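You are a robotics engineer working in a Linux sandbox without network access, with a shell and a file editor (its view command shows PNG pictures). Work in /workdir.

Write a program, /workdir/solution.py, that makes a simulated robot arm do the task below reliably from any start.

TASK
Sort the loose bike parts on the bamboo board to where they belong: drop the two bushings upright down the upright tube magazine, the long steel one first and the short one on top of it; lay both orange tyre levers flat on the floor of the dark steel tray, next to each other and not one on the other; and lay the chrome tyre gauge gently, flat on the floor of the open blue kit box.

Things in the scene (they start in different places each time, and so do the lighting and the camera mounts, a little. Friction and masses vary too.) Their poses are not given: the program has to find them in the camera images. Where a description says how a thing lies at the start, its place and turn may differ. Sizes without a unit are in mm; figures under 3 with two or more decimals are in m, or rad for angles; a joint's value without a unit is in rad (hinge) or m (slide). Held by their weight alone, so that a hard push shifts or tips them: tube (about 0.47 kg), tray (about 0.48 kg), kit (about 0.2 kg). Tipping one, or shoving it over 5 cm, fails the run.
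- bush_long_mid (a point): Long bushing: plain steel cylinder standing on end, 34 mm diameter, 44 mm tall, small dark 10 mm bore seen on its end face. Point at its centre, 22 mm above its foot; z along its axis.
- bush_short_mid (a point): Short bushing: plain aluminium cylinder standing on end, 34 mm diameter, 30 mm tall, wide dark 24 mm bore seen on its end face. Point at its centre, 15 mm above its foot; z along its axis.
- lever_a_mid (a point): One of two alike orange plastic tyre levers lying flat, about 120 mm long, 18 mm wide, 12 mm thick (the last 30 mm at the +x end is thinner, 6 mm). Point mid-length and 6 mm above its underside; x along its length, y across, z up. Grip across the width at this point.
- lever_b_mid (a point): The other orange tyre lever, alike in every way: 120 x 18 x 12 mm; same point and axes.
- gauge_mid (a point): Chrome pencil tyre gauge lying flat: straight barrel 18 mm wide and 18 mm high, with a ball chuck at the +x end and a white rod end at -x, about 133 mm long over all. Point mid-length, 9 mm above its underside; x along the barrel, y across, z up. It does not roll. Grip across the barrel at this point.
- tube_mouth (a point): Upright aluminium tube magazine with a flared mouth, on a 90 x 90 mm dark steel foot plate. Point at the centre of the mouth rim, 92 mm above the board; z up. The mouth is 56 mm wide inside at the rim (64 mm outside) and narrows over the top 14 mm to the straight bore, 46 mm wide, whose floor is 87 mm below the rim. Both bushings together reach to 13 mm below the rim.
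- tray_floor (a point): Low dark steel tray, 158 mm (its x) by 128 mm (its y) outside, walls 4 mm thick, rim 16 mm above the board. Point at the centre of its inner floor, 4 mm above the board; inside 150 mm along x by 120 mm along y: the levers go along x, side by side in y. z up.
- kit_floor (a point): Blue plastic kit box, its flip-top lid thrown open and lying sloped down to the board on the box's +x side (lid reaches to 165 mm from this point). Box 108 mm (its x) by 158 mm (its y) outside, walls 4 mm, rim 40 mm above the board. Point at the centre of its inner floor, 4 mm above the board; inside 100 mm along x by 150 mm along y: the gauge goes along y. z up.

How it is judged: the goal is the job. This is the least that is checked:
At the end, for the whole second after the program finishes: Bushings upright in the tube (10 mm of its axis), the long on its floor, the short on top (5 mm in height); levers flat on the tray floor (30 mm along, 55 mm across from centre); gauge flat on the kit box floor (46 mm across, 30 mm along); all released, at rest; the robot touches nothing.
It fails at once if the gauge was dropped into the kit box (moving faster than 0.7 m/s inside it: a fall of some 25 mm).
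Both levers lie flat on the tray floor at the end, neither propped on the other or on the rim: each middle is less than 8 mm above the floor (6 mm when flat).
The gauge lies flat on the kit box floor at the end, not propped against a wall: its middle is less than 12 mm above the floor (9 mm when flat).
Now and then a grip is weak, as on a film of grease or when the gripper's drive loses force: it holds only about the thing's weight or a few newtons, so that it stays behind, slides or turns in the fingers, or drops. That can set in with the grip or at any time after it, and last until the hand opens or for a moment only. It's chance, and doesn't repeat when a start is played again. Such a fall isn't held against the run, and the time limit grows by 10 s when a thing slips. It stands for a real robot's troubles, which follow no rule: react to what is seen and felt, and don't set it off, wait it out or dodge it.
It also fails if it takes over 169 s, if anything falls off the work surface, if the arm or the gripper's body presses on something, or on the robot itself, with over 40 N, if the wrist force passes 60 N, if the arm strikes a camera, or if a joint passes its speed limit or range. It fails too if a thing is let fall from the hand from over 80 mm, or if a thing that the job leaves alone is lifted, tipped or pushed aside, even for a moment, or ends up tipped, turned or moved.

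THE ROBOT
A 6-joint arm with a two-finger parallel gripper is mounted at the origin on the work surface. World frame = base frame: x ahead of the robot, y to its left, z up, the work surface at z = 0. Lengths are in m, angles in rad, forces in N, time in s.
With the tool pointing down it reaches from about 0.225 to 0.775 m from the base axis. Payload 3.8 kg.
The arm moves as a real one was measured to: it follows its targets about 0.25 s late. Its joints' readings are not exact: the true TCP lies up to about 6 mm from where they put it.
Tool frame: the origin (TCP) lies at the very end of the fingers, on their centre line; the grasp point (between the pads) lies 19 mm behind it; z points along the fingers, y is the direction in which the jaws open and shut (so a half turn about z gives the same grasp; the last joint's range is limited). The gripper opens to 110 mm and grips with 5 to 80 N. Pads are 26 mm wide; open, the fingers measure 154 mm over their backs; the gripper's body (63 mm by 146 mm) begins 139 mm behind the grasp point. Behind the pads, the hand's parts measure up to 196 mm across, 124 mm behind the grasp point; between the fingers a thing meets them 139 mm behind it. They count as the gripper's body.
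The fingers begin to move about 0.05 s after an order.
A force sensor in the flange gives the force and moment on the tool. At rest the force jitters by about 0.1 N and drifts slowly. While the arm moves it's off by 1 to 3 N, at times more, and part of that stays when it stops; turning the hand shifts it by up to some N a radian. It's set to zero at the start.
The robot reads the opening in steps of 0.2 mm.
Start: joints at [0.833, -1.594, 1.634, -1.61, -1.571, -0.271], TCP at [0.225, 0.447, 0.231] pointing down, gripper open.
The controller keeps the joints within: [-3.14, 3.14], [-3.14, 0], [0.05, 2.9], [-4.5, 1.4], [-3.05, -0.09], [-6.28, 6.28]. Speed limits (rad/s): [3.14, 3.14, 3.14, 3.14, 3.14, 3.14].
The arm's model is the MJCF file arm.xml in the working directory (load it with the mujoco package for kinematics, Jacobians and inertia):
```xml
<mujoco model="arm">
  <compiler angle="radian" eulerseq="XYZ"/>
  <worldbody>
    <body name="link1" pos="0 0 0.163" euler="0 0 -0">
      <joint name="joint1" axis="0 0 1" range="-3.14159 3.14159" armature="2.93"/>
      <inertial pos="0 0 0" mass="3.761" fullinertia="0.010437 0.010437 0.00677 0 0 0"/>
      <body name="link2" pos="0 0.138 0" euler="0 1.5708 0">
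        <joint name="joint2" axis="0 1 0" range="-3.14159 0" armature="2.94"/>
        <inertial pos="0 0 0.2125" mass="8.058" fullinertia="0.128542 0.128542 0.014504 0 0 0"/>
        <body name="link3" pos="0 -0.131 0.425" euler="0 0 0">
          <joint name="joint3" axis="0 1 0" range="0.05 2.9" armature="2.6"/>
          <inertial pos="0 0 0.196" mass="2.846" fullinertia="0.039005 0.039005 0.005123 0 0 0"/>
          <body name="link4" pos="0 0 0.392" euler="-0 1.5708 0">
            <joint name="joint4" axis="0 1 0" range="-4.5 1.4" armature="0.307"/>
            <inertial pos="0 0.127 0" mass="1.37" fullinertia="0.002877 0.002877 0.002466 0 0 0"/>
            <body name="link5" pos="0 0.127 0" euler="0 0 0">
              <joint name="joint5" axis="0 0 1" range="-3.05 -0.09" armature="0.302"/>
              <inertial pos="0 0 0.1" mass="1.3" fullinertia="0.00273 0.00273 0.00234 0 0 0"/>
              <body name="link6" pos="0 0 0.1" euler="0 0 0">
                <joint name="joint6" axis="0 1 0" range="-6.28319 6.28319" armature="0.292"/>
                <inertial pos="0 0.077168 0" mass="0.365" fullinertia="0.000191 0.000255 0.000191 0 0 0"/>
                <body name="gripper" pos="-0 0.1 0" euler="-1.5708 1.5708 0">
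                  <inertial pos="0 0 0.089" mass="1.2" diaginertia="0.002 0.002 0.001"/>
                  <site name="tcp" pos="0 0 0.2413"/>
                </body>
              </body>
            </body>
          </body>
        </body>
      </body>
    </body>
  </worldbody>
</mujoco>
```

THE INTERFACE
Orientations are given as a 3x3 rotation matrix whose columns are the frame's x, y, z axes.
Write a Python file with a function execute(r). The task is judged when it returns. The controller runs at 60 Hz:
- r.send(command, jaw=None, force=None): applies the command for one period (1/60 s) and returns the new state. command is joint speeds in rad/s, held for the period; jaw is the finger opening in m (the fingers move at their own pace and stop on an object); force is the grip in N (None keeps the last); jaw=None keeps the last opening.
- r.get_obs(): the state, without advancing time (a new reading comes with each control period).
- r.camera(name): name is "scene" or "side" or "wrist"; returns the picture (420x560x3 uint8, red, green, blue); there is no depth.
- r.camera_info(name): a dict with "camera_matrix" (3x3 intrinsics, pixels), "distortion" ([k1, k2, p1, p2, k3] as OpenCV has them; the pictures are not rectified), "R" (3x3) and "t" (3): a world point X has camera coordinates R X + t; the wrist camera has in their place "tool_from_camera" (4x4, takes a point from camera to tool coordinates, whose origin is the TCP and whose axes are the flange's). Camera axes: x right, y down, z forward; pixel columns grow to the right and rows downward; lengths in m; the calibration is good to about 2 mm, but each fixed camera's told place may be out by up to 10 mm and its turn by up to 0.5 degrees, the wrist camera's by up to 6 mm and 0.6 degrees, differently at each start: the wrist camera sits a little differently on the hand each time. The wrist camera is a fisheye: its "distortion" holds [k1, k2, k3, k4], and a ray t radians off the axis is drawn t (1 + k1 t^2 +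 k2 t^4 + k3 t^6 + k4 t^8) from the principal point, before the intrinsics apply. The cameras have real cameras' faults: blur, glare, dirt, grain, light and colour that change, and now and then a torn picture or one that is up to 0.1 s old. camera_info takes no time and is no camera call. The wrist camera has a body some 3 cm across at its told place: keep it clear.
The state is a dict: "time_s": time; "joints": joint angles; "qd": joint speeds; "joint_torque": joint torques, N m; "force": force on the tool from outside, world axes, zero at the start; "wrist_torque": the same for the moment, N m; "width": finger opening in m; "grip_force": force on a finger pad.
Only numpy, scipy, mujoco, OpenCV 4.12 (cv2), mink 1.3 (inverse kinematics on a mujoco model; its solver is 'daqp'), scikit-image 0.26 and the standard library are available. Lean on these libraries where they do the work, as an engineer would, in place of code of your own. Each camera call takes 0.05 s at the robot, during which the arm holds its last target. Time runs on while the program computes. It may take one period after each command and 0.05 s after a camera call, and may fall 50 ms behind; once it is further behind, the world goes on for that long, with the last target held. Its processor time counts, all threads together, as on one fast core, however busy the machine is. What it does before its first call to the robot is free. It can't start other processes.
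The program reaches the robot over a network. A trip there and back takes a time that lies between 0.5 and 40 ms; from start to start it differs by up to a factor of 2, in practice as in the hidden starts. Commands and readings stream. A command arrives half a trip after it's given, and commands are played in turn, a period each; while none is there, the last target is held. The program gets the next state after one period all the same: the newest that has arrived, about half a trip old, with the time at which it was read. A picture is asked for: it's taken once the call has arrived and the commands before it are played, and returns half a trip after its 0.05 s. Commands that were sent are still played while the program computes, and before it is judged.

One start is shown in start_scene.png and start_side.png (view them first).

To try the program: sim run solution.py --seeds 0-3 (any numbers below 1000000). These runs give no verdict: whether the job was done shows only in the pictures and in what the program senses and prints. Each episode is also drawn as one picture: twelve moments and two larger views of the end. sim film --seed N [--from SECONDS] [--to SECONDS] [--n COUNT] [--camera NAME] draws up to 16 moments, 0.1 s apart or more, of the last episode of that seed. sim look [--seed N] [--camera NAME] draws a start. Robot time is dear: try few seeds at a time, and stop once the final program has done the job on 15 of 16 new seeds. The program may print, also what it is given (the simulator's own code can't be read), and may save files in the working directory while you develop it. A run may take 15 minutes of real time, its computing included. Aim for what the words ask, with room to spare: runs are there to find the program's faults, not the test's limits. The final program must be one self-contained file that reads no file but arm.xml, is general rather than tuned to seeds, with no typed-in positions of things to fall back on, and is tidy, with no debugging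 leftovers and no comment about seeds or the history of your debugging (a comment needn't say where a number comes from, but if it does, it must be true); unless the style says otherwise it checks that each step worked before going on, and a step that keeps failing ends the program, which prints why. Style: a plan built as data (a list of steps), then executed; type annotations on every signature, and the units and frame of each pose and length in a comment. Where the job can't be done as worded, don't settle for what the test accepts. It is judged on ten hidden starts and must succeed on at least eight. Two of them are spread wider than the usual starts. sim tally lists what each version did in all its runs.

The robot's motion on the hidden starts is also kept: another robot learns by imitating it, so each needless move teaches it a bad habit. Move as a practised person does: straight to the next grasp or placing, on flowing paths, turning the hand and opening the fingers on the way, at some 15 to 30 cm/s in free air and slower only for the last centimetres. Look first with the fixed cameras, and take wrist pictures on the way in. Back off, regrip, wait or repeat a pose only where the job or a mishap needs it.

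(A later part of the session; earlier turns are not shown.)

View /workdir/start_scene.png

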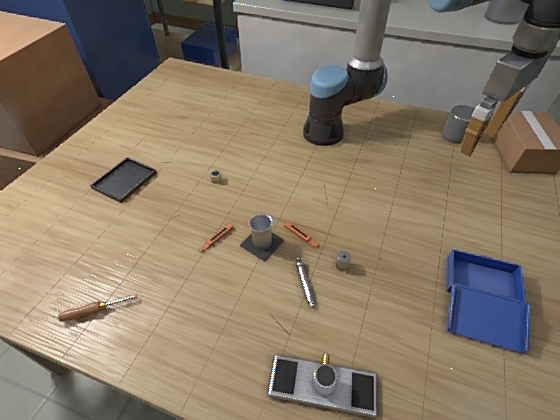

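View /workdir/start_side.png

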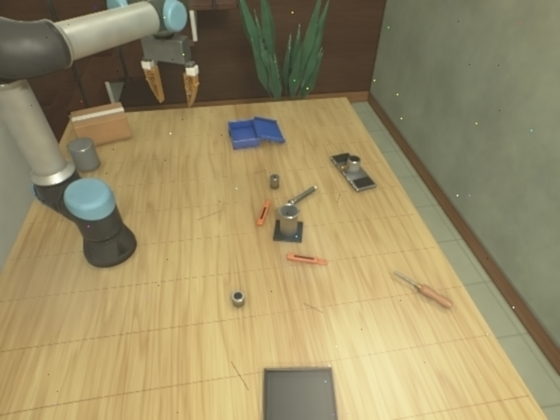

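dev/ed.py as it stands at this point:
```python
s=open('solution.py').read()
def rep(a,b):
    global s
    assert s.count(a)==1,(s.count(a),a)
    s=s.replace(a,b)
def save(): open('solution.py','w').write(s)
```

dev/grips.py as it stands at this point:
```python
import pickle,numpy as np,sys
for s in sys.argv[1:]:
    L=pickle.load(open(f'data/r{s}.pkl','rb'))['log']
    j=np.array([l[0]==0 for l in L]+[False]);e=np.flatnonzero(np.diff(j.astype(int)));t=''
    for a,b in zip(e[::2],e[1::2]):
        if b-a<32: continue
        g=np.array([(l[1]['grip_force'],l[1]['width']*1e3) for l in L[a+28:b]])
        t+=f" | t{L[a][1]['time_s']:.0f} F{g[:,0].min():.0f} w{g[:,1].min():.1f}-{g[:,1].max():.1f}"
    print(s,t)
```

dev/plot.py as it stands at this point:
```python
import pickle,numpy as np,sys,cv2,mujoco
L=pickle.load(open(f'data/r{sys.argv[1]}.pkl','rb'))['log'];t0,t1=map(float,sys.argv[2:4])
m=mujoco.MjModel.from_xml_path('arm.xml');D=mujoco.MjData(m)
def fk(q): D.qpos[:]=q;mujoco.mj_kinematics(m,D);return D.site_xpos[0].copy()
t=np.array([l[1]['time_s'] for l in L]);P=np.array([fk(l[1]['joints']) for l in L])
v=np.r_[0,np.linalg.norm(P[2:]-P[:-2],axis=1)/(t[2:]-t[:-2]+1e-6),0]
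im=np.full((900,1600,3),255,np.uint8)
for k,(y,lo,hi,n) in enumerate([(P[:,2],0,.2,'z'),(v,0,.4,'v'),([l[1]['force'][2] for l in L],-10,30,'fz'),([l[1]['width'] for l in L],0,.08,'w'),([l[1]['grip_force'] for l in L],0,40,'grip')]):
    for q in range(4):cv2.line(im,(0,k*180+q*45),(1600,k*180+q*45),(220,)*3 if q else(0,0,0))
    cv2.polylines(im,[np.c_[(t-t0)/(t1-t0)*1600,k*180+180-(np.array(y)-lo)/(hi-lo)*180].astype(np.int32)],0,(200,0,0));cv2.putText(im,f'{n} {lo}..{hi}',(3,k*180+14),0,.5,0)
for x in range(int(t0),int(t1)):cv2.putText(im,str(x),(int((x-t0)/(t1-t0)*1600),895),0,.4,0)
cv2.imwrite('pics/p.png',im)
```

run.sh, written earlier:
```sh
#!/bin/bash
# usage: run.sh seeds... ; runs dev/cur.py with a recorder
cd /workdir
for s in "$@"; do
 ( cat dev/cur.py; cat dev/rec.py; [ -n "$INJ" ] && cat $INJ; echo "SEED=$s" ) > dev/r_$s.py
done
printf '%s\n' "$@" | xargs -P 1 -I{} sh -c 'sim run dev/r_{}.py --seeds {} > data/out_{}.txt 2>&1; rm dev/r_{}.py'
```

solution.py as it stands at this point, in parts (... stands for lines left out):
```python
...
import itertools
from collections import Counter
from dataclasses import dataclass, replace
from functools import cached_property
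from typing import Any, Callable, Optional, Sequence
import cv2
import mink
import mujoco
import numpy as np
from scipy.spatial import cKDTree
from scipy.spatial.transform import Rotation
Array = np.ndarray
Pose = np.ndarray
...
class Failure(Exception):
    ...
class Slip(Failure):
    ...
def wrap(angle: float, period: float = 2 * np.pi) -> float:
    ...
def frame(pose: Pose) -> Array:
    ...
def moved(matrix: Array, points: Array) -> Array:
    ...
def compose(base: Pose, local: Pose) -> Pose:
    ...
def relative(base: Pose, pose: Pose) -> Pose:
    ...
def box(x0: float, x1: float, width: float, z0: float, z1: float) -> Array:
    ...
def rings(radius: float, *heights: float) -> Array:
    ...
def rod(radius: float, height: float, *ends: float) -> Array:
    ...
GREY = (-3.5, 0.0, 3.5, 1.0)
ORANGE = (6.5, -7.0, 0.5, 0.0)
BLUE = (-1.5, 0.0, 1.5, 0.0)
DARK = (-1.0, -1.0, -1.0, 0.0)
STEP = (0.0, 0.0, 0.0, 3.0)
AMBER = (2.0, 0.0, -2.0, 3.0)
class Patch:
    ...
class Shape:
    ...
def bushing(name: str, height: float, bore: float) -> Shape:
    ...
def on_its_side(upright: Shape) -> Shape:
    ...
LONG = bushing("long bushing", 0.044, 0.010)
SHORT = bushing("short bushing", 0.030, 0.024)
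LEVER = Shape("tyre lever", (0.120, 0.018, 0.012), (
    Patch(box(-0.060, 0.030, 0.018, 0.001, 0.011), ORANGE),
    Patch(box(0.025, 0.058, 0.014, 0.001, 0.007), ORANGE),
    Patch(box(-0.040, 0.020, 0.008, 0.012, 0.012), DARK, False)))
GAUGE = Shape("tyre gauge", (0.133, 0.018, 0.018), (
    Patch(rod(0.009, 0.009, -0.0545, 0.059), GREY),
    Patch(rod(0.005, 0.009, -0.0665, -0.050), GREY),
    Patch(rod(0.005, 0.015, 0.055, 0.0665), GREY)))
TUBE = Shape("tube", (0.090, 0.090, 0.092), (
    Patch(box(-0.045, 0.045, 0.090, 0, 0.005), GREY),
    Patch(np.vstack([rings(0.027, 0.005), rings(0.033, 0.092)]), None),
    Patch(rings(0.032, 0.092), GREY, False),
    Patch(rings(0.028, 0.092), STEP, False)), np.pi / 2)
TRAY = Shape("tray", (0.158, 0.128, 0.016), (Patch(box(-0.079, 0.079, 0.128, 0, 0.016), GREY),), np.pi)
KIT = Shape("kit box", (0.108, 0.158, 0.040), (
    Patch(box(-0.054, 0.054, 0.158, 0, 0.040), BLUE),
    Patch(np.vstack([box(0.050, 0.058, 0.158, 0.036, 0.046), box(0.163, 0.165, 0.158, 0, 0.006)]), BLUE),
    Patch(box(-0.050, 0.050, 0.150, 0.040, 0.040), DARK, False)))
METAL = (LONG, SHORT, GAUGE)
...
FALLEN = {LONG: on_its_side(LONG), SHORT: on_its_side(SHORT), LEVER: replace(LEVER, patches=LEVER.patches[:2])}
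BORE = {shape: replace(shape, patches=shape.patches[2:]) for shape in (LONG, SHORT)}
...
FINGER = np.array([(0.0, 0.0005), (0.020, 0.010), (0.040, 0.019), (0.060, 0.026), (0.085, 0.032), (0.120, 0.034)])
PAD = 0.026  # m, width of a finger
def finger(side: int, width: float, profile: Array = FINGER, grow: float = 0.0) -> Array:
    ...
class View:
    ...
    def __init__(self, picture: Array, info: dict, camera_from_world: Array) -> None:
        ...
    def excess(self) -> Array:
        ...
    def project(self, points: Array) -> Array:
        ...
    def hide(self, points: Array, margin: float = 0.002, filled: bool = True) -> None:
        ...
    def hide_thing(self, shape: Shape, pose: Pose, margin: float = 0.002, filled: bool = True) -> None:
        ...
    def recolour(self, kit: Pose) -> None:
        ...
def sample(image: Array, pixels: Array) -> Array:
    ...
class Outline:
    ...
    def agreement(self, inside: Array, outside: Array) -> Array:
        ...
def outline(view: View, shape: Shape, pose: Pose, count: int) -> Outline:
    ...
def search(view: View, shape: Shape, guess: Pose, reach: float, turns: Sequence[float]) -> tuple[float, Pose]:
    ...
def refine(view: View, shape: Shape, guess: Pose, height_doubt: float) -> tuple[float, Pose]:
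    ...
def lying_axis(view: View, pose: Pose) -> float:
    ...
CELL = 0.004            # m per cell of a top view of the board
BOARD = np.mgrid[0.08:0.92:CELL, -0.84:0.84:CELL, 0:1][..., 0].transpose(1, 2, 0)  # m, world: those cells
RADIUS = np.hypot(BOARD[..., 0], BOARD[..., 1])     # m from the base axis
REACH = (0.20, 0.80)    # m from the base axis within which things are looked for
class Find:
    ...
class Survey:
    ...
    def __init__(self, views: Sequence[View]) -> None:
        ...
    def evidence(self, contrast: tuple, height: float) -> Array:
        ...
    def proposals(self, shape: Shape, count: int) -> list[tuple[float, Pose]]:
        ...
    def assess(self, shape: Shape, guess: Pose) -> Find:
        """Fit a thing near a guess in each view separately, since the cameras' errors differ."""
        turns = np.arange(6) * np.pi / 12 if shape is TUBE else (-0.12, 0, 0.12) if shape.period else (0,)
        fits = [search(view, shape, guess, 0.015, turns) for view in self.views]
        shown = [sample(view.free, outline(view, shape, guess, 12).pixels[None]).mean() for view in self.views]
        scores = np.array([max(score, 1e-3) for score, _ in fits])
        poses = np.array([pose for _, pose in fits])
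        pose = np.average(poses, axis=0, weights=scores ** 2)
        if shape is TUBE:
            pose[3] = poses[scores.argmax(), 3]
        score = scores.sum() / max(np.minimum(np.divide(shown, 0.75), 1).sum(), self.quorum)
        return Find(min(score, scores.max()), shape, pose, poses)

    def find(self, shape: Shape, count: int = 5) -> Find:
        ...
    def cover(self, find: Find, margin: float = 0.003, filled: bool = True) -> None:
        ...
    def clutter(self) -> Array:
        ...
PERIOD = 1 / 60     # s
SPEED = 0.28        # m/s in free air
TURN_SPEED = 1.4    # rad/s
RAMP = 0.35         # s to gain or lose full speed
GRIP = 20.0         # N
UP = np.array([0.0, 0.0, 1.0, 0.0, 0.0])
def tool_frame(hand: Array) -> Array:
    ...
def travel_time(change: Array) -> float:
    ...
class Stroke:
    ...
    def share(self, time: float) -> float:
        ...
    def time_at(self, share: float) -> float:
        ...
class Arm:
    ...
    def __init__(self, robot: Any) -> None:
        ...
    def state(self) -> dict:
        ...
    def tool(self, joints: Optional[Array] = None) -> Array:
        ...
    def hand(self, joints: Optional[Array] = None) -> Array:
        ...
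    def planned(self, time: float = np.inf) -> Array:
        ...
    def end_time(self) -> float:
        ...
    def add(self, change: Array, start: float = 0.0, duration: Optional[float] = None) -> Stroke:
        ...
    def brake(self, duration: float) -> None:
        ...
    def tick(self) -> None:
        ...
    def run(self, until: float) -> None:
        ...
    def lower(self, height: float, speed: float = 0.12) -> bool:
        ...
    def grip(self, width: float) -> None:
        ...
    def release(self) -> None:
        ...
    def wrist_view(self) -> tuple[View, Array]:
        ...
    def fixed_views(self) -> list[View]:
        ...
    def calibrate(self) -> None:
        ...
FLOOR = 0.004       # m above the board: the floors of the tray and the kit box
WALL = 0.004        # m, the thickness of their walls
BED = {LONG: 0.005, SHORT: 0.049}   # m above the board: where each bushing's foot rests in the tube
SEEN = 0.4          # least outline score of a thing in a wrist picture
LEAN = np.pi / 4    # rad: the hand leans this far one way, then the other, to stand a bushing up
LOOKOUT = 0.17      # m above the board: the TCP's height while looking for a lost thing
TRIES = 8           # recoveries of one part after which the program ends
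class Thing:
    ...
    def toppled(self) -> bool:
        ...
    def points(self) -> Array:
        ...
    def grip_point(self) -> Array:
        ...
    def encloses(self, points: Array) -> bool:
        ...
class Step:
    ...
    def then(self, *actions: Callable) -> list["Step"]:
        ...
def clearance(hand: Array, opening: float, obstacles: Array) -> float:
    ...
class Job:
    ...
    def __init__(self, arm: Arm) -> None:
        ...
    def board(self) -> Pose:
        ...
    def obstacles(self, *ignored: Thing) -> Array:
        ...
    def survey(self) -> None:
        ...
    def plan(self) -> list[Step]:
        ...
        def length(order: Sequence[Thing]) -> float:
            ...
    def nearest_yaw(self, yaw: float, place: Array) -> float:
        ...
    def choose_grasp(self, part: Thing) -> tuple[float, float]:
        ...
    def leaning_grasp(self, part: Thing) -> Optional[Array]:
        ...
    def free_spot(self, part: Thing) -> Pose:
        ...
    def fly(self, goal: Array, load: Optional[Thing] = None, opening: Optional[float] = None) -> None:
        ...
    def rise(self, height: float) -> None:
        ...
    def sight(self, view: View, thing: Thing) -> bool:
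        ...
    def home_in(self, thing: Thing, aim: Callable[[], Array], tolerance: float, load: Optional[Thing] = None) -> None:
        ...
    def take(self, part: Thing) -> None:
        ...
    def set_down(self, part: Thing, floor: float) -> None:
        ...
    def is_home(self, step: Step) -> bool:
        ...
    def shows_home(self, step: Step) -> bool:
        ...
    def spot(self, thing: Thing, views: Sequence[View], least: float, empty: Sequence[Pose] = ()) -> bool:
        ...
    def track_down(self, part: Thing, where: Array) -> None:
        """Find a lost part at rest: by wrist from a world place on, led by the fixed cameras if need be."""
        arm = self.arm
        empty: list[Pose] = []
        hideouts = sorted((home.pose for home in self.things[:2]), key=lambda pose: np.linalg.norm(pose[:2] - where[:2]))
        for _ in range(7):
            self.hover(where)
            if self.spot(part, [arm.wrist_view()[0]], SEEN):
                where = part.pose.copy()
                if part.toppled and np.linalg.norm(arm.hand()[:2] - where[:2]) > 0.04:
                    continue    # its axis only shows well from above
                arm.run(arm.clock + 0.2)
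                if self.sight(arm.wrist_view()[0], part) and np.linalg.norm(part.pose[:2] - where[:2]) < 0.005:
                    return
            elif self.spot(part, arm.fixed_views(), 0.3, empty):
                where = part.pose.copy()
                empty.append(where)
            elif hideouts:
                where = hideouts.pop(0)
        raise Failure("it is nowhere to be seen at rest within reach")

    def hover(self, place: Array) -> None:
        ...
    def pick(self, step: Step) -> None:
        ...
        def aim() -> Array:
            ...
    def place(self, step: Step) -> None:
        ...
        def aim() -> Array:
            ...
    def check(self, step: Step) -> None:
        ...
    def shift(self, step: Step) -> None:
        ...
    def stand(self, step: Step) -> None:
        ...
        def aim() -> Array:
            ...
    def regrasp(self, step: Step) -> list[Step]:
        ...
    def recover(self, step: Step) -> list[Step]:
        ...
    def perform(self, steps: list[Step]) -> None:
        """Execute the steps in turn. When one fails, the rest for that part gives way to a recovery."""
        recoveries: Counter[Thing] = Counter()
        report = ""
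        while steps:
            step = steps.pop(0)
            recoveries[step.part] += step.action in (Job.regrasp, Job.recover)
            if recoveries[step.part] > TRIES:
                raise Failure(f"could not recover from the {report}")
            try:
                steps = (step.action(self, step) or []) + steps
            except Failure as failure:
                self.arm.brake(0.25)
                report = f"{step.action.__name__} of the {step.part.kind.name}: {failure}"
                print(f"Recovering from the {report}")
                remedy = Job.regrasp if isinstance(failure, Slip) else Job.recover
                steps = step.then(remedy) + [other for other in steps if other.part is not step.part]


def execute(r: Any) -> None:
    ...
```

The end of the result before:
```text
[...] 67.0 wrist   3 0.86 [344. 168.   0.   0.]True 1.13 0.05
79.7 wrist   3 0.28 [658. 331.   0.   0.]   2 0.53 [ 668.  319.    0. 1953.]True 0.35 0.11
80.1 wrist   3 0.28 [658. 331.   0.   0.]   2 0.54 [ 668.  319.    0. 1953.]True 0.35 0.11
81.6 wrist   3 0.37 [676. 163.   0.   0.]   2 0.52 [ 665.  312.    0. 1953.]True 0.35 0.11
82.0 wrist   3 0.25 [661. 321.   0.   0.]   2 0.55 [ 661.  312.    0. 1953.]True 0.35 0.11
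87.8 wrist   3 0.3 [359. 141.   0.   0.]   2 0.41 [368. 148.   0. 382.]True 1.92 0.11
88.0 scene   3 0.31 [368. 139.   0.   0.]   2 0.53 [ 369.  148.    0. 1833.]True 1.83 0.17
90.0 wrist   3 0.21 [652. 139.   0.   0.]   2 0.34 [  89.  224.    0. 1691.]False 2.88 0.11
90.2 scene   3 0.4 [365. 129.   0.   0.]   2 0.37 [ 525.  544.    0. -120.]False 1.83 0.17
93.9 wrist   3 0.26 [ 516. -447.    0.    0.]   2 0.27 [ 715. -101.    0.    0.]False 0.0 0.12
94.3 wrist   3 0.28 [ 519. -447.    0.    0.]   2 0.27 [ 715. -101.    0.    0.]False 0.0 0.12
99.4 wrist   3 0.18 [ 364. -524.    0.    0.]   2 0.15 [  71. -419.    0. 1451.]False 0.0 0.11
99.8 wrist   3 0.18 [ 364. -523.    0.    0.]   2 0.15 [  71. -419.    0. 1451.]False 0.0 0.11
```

```bash
cd /workdir; PYTHONPATH=dev python - <<'E'
import ed
from ed import *
s=ed.s
rep(s[s.index("            if self.spot(part, [arm.wrist_view()[0]], SEEN):"):s.index('        raise Failure("it is nowhere')],'''            if not self.spot(part, [arm.wrist_view()[0]], SEEN, empty):
                empty.append(where)
                if self.spot(part, arm.fixed_views(), 0.35, empty):
                    where = part.pose.copy()
                elif hideouts:
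                    where = hideouts.pop(0)
                continue
            where = part.pose.copy()
            if part.toppled and np.linalg.norm(arm.hand()[:2] - where[:2]) > 0.04:
                continue    # its axis only shows well from above
            arm.run(arm.clock + 0.2)
            if not self.sight(arm.wrist_view()[0], part):
                empty.append(where)
            elif np.linalg.norm(part.pose[:2] - where[:2]) < 0.005:
                return
''')
rep('''        turns = np.arange(6) * np.pi / 12 if shape is TUBE else (-0.12, 0, 0.12) if shape.period else (0,)
''','''        stubby = shape.period and shape.size[0] < 0.1   # its blob says little about its yaw
        turns = np.arange(0, shape.period, np.pi / 12) if stubby else (-0.12, 0, 0.12) if shape.period else (0,)
''')
rep('''        if shape is TUBE:
            pose[3]''','''        if stubby:
            pose[3]''')
save()
E
OPENBLAS_NUM_THREADS=1 python dev/t3.py | tail -14
(cat dev/inj.py; echo "DROPS={'short bushing':[0.9],'long bushing':[1.1],'tyre lever':[1.0],'tyre gauge':[0.9]}") > dev/i1.py; INJ=dev/i1.py dev/run.sh 12 4 5; cat > dev/sum.sh <<'E'
for s in "$@"; do grep -E "^seed.*:.*\(|peaks|Recov|INJECT|recover \[|stand|shift|Done|Stopped|Error|True, np|shows_home False" data/out_$s.txt | sed 's/  */ /g;s/(forces[^)]*)//;s/Recovering from the/!!/;s/np.float64//' | tr '\n' ';'; echo; echo; done
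E
sh dev/sum.sh 12 4 5
```

```text
55.7 wrist   3 0.29 [639. 131.   0.   0.]   2 0.57 [ 344.  169.    0. 2094.]True 2.01 0.17
67.0 wrist   3 0.86 [344. 168.   0.   0.]True 1.13 0.06
79.7 wrist   3 0.28 [658. 331.   0.   0.]   2 0.64 [ 665.  316.    0. 3665.]True 0.35 0.16
80.1 wrist   3 0.28 [658. 331.   0.   0.]   2 0.64 [ 665.  316.    0. 3665.]True 0.35 0.17
81.6 wrist   3 0.37 [676. 163.   0.   0.]   2 0.6 [ 668.  312.    0. 3665.]True 0.35 0.17
82.0 wrist   3 0.25 [661. 321.   0.   0.]   2 0.63 [ 664.  312.    0. 3665.]True 0.35 0.17
87.8 wrist   3 0.3 [359. 141.   0.   0.]   2 0.56 [ 368.  145.    0. 2094.]True 1.92 0.17
88.0 scene   3 0.31 [368. 139.   0.   0.]   2 0.53 [ 369.  148.    0. 1833.]True 1.83 0.28
90.0 wrist   3 0.21 [652. 139.   0.   0.]   2 0.34 [  89.  224.    0. 1571.]False 2.88 0.17
90.2 scene   3 0.4 [365. 129.   0.   0.]   2 0.4 [ 355.  147.    0. 1833.]True 2.09 0.28
93.9 wrist   3 0.26 [ 516. -447.    0.    0.]   2 0.29 [ 718. -104.    0. 1571.]False 0.0 0.16
94.3 wrist   3 0.28 [ 519. -447.    0.    0.]   2 0.31 [ 718. -104.    0. 1571.]False 0.0 0.16
99.4 wrist   3 0.18 [ 364. -524.    0.    0.]   2 0.19 [  65. -419.    0. 4189.]False 0.0 0.16
99.8 wrist   3 0.18 [ 364. -523.    0.    0.]   2 0.19 [  65. -419.    0. 4189.]False 0.0 0.15
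seed 12: ran (115.51 s, 5.78 s of it while the program computed); peaks : {'wrist_N': 12.42, 'joint_speed': 0.67}; INJECT; !! place of the tyre gauge: it slipped out of the fingers; 7.58 recover ['pick', 'place', 'check']; INJECT; !! place of the tyre lever: it slipped out of the fingers; !! recover of the tyre lever: it is nowhere to be seen at rest within reach; 42.39 recover ['pick', 'place', 'check']; INJECT; !! place of the long bushing: it slipped out of the fingers; 62.01 recover ['stand', 'recover']; 70.59 lower (True, (1.1)); 70.89 stand []; 73.69 recover ['pick', 'place', 'check']; INJECT; !! place of the short bushing: it slipped out of the fingers; 88.13 recover ['pick', 'shift', 'recover']; 93.90 shift []; 95.88 recover ['stand', 'recover']; 104.56 lower (True, (0.8)); 104.86 stand []; 107.72 recover ['pick', 'place', 'check']; Done: each part was seen in its place.;

seed 4: ran (75.58 s, 1.06 s of it while the program computed); peaks : {'wrist_N': 10.87, 'joint_speed': 0.57}; INJECT; !! place of the tyre lever: it slipped out of the fingers; 7.42 recover ['pick', 'place', 'check']; !! place of the tyre lever: it slipped out of the fingers; 18.23 lower (True, (0.9)); INJECT; !! place of the tyre gauge: it slipped out of the fingers; 28.42 recover ['pick', 'place', 'check']; INJECT; !! place of the long bushing: it slipped out of the fingers; 41.80 recover ['stand', 'recover']; 50.48 lower (True, (0.9)); 50.78 stand []; 53.58 recover ['pick', 'place', 'check']; INJECT; !! place of the short bushing: it slipped out of the fingers; 66.61 shows_home False; 68.23 recover ['pick', 'place', 'check']; Done: each part was seen in its place.;

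seed 5: ran (59.04 s, 1.0 s of it while the program computed); peaks : {'wrist_N': 4.22, 'joint_speed': 0.3}; INJECT; !! place of the tyre lever: it slipped out of the fingers; 8.00 recover ['pick', 'place', 'check']; INJECT; !! place of the long bushing: it slipped out of the fingers; 26.41 recover ['pick', 'place', 'check']; INJECT; !! place of the tyre gauge: it slipped out of the fingers; 39.49 recover ['pick', 'place', 'check']; INJECT; !! place of the short bushing: it slipped out of the fingers; 51.66 recover ['pick', 'place', 'check']; Done: each part was seen in its place.;
```

```bash
cd /workdir; awk '/place of the tyre lever/{f=1} f' data/out_12.txt | head -75 | cut -c1-90; python - <<'E'
import pickle,cv2,numpy as np
P=[p for p in pickle.load(open('data/r12.pkl','rb'))['pics'] if p[0]=='wrist' and 18<p[2]['time_s']<49]
P=[P[i] for i in(0,1,-8,-7,-4,-1)];print([p[2]['time_s'] for p in P])
cv2.imwrite('pics/w.png',np.vstack([np.hstack([p[1] for p in P[i:i+3]]) for i in(0,3)])[...,::-1])
E
```

View /workdir/pics/w.png

```text
    Recovering from the place of the tyre lever: it slipped out of the fingers
        find tyre lever 3 0.40 [ 460. -131.    0.  120.]
        find tyre lever 2 0.59 [ 445. -131.    0.  120.]
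    21.40 spot True
        sight tyre lever 2 0.38 [ 441.6 -133.2    0.    89. ]
        find tyre lever 3 0.28 [ 587.    35.     0.  2999.8]
        find tyre lever 2 0.17 [ 498.  -446.     0.  5879.6]
    23.43 spot False
        find tyre lever 3 0.15 [ 425.9 -115.1    0.  3545.2]
        find tyre lever 2 0.24 [ 425.9 -115.1    0.  3545.2]
    23.43 spot False
        find tyre lever 3 0.16 [ 508.   111.     0.  1450.8]
        find tyre lever 2 0.17 [ 317.   549.     0.  1450.8]
    26.28 spot False
        find tyre lever 3 0.16 [ 424.1 -115.5    0.  3545.2]
        find tyre lever 2 0.27 [ 424.2 -115.6    0.  3545.2]
    26.28 spot False
        find tyre lever 3 0.20 [ 459.  -603.     0.  6141.4]
        find tyre lever 2 0.28 [ 411.  -543.     0.  1450.8]
    30.53 spot False
        find tyre lever 3 0.15 [  85.   763.     0.  4832.4]
        find tyre lever 2 0.25 [ 469.  -157.     0.   905.4]
    30.53 spot False
        find tyre lever 3 0.27 [ 442.  -593.     0.  3261.6]
        find tyre lever 2 0.22 [ 442.  -593.     0.  3261.6]
    32.54 spot False
        find tyre lever 3 0.15 [  85.   763.     0.  4832.4]
        find tyre lever 2 0.16 [  91.   757.     0.  1570.8]
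    32.54 spot False
        find tyre lever 3 0.22 [ 441.  -601.     0.  2999.8]
        find tyre lever 2 0.16 [ 459.  -604.     0.  2999.8]
    34.57 spot False
        find tyre lever 3 0.15 [  85.   763.     0.  4832.4]
        find tyre lever 2 0.22 [ 480.  -77.    0. 5116.]
    34.57 spot False
        find tyre lever 3 0.22 [ 442.  -601.     0.  2999.8]
        find tyre lever 2 0.18 [ 463.  -604.     0.  2999.8]
    36.58 spot False
        find tyre lever 3 0.19 [ 145.8  703.5    0.  3141.6]
        find tyre lever 2 0.25 [ 469.  -157.     0.   905.4]
    36.58 spot False
    Recovering from the recover of the tyre lever: it is nowhere to be seen at rest within
        find tyre lever 3 0.28 [ 422.  -544.     0.  1690.8]
        find tyre lever 2 0.37 [ 413.  -547.     0.  4712.4]
    38.59 spot False
        find tyre lever 3 0.53 [ 449.  -127.     0.  3283.4]
        find tyre lever 2 0.52 [ 449.  -124.     0.  3283.4]
    38.59 spot True
        find tyre lever 3 0.82 [ 441.  -132.     0.  3261.6]
    41.97 spot True
        sight tyre lever 3 0.84 [ 441.5 -133.    -0.  3268.8]
    42.39 recover ['pick', 'place', 'check']
    42.39 choose_grasp tyre lever open 0.042 level 0.0
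        sight tyre lever 3 0.86 [ 441.7 -133.5   -0.  3270.6]
        sight tyre lever 3 0.9 [ 440.5 -133.9   -0.  3269.8]
    44.30 lower (False, np.float64(1.1))
        take tyre lever 3 0.85 [ 440.1 -134.2   -0.8 3270.5]
        sight tray 1 0.79 [ 581.2   91.4   -0.8 2951. ]
        sight tray 1 0.76 [ 581.3   91.5   -0.8 2947.2]
    47.42 lower (False, np.float64(0.9))
        sight tyre lever 3 0.93 [ 577.1   69.8    4.  9231.2]
    47.77 shows_home True
    47.77 choose_grasp tyre lever open 0.042 level -0.2
        sight tyre lever 3 0.81 [517.4 -58.3  -0.2 681.2]
        sight tyre lever 3 0.81 [517.5 -58.1  -0.2 681.4]
    50.14 lower (False, np.float64(1.0))
        take tyre lever 3 0.85 [517.6 -58.4  -0.4 675.6]
        sight tray 1 0.75 [ 581.9   91.8   -0.4 2949.2]
        sight tray 1 0.79 [ 581.8   91.5   -0.5 2951.9]
    53.08 lower (False, np.float64(1.0))
        sight tyre lever 3 0.93 [ 586.1  113.     3.6 6090.5]
    53.43 shows_home True
    53.43 choose_grasp long bushing open 0.058 level -0.2
        sight long bushing 3 0.94 [ 601.9 -129.7   -0.2   -0. ]
        sight long bushing 3 0.94 [ 601.6 -130.6   -0.2   -0. ]
[18.325, 21.4, 42.3917, 43.025, 46.1167, 48.8667]
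```

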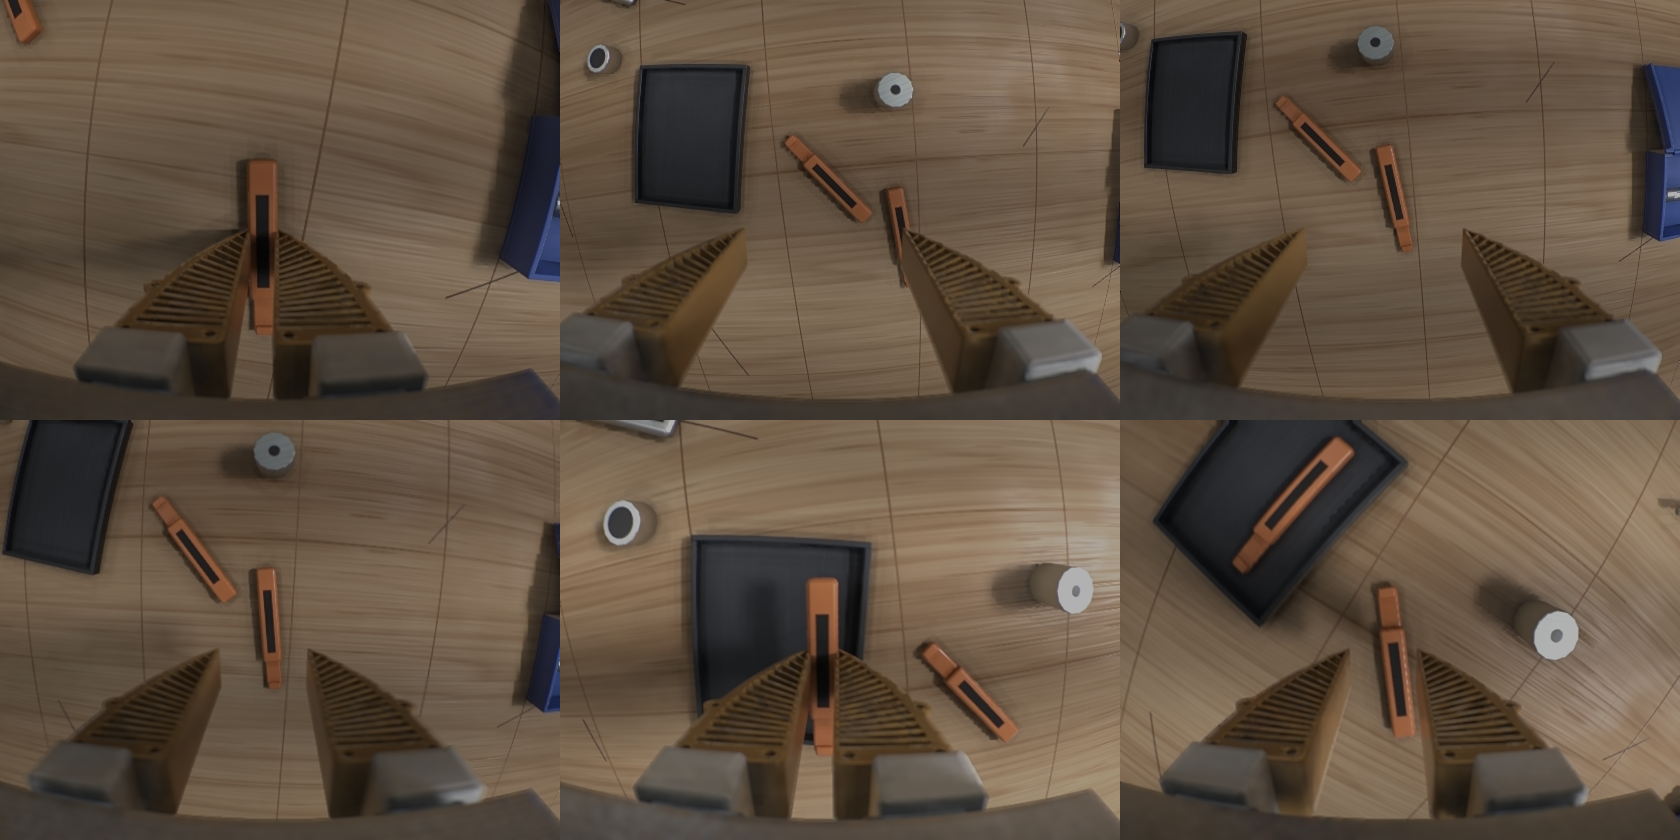

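```bash
cd /workdir; PYTHONPATH=dev python - <<'E'
import ed
from ed import *
s=ed.s
rep(s[s.index("            if part.toppled and np.linalg.norm(arm.hand()[:2] - where"):s.index('        raise Failure("it is nowhere')],'''            overhead = np.linalg.norm(arm.hand()[:2] - where[:2]) < 0.04
            if part.shape is not part.kind and not overhead:
                continue    # how it has fallen only shows well from above
            arm.run(arm.clock + 0.2)
            seen = self.sight(arm.wrist_view()[0], part)
            if seen and np.linalg.norm(part.pose[:2] - where[:2]) < 0.005:
                return
            if overhead and not seen:
                empty.append(where)
''')
save()
E
dev/run.sh 100 101 102 103 104 105; sh dev/sum.sh 100 101 102 103 104 105; python dev/grips.py 100 101 102 103 104 105 4 912
cat > dev/sc.py <<'E'
import sys,re,collections
D=collections.defaultdict(list)
for s in sys.argv[1:]:
    for l in open(f'data/out_{s}.txt'):
        m=re.match(r'\s+([a-z_ ]+ \d) (\d\.\d+) \[',l)
        if m:D[m[1]].append(float(m[2]))
for k in sorted(D):v=sorted(D[k]);print(k,len(v),v[:5],v[len(v)//2])
E
python dev/sc.py 100 101 102 103 104 105; python dev/plot.py 101 0 23
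```

View /workdir/pics/p.png

```text
seed 100: ran (36.85 s, 0.63 s of it while the program computed); peaks : {'wrist_N': 4.13, 'joint_speed': 0.38}; Done: each part was seen in its place.;

seed 101: ran (33.89 s, 0.69 s of it while the program computed); peaks : {'wrist_N': 20.29, 'joint_speed': 0.48}; 18.91 lower (True, (1.1)); 31.69 lower (True, (3.1)); Done: each part was seen in its place.;

seed 102: ran (39.13 s, 0.68 s of it while the program computed); peaks : {'wrist_N': 3.17, 'joint_speed': 0.54}; Done: each part was seen in its place.;

seed 103: ran (42.88 s, 0.61 s of it while the program computed); peaks : {'wrist_N': 18.49, 'joint_speed': 0.36}; 8.12 lower (True, (2.1)); !! pick of the short bushing: the wrist camera cannot pin down the short bushing; 34.27 recover ['pick', 'place', 'check']; Done: each part was seen in its place.;

seed 104: ran (35.6 s, 0.6 s of it while the program computed); peaks : {'wrist_N': 3.09, 'joint_speed': 0.34}; Done: each part was seen in its place.;

seed 105: ran (36.06 s, 0.56 s of it while the program computed); peaks : {'wrist_N': 4.55, 'joint_speed': 0.51}; Done: each part was seen in its place.;

100  | t5 F16 w15.8-16.1 | t11 F20 w14.9-14.9 | t18 F20 w14.9-14.9 | t24 F20 w30.5-30.5 | t32 F20 w30.2-30.2
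101  | t4 F20 w31.2-31.2 | t10 F20 w31.2-31.2 | t16 F20 w15.6-15.6 | t22 F20 w15.8-15.8 | t28 F2 w12.7-17.5
102  | t4 F20 w31.2-31.2 | t10 F20 w15.8-15.8 | t18 F20 w15.8-15.8 | t26 F20 w31.2-31.2 | t33 F20 w15.8-15.8
103  | t4 F2 w13.9-17.3 | t11 F20 w14.9-14.9 | t18 F20 w30.2-30.2 | t25 F20 w15.8-15.8 | t37 F20 w30.0-30.0
104  | t4 F20 w15.8-15.8 | t10 F20 w15.8-15.8 | t16 F20 w31.2-31.2 | t23 F20 w31.2-31.2 | t29 F20 w15.6-15.6
105  | t4 F20 w15.8-15.8 | t11 F20 w31.2-31.2 | t17 F20 w31.2-31.2 | t23 F20 w15.8-15.8 | t30 F20 w15.8-15.8
4  | t4 F20 w15.8-15.8 | t10 F0 w0.5-17.8 | t12 F20 w15.6-15.6 | t19 F20 w15.4-15.4 | t25 F20 w15.8-15.8 | t31 F20 w16.1-16.1 | t38 F20 w30.5-30.5 | t45 F20 w31.0-31.0 | t56 F20 w30.5-30.5 | t63 F20 w30.2-30.2 | t70 F20 w30.2-30.2
912  | t4 F20 w15.8-15.8 | t13 F0 w9.4-17.8 | t17 F20 w14.9-14.9 | t24 F20 w14.9-14.9 | t30 F20 w30.2-30.2 | t51 F20 w31.0-31.0 | t59 F20 w30.7-30.7 | t69 F20 w30.2-30.2 | t76 F20 w30.0-30.0 | t83 F20 w31.2-31.2
calibrate fingers 4 12 [0.8, 0.8, 0.89, 0.89, 0.93] 0.95
find kit box 3 6 [0.44, 0.48, 0.53, 0.54, 0.55] 0.54
find long bushing 3 6 [0.65, 0.67, 0.71, 0.72, 0.73] 0.72
find short bushing 3 7 [0.63, 0.64, 0.69, 0.7, 0.8] 0.7
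find tray 1 6 [0.59, 0.62, 0.63, 0.67, 0.67] 0.67
find tube 4 6 [0.56, 0.6, 0.61, 0.62, 0.65] 0.62
find tyre gauge 3 6 [0.52, 0.55, 0.56, 0.56, 0.57] 0.56
find tyre lever 3 12 [0.62, 0.64, 0.64, 0.66, 0.68] 0.7
shows_home long bushing 1 6 [0.84, 0.87, 0.92, 0.93, 0.97] 0.93
shows_home short bushing 1 6 [0.93, 0.96, 0.97, 0.98, 0.98] 0.98
sight kit box 3 12 [0.43, 0.47, 0.5, 0.51, 0.52] 0.58
sight long bushing 3 12 [0.88, 0.88, 0.91, 0.91, 0.91] 0.92
sight short bushing 3 19 [0.37, 0.38, 0.39, 0.39, 0.39] 0.92
sight tray 1 24 [0.63, 0.69, 0.69, 0.69, 0.7] 0.73
sight tube 4 25 [0.34, 0.44, 0.45, 0.47, 0.49] 0.64
sight tyre gauge 3 18 [0.57, 0.62, 0.64, 0.66, 0.67] 0.74
sight tyre lever 3 37 [0.68, 0.72, 0.78, 0.79, 0.79] 0.88
take long bushing 3 6 [0.86, 0.88, 0.9, 0.93, 0.93] 0.93
take short bushing 3 6 [0.86, 0.91, 0.91, 0.95, 0.95] 0.95
take tyre gauge 3 6 [0.62, 0.65, 0.71, 0.72, 0.73] 0.72
take tyre lever 3 12 [0.72, 0.77, 0.81, 0.81, 0.82] 0.83
```

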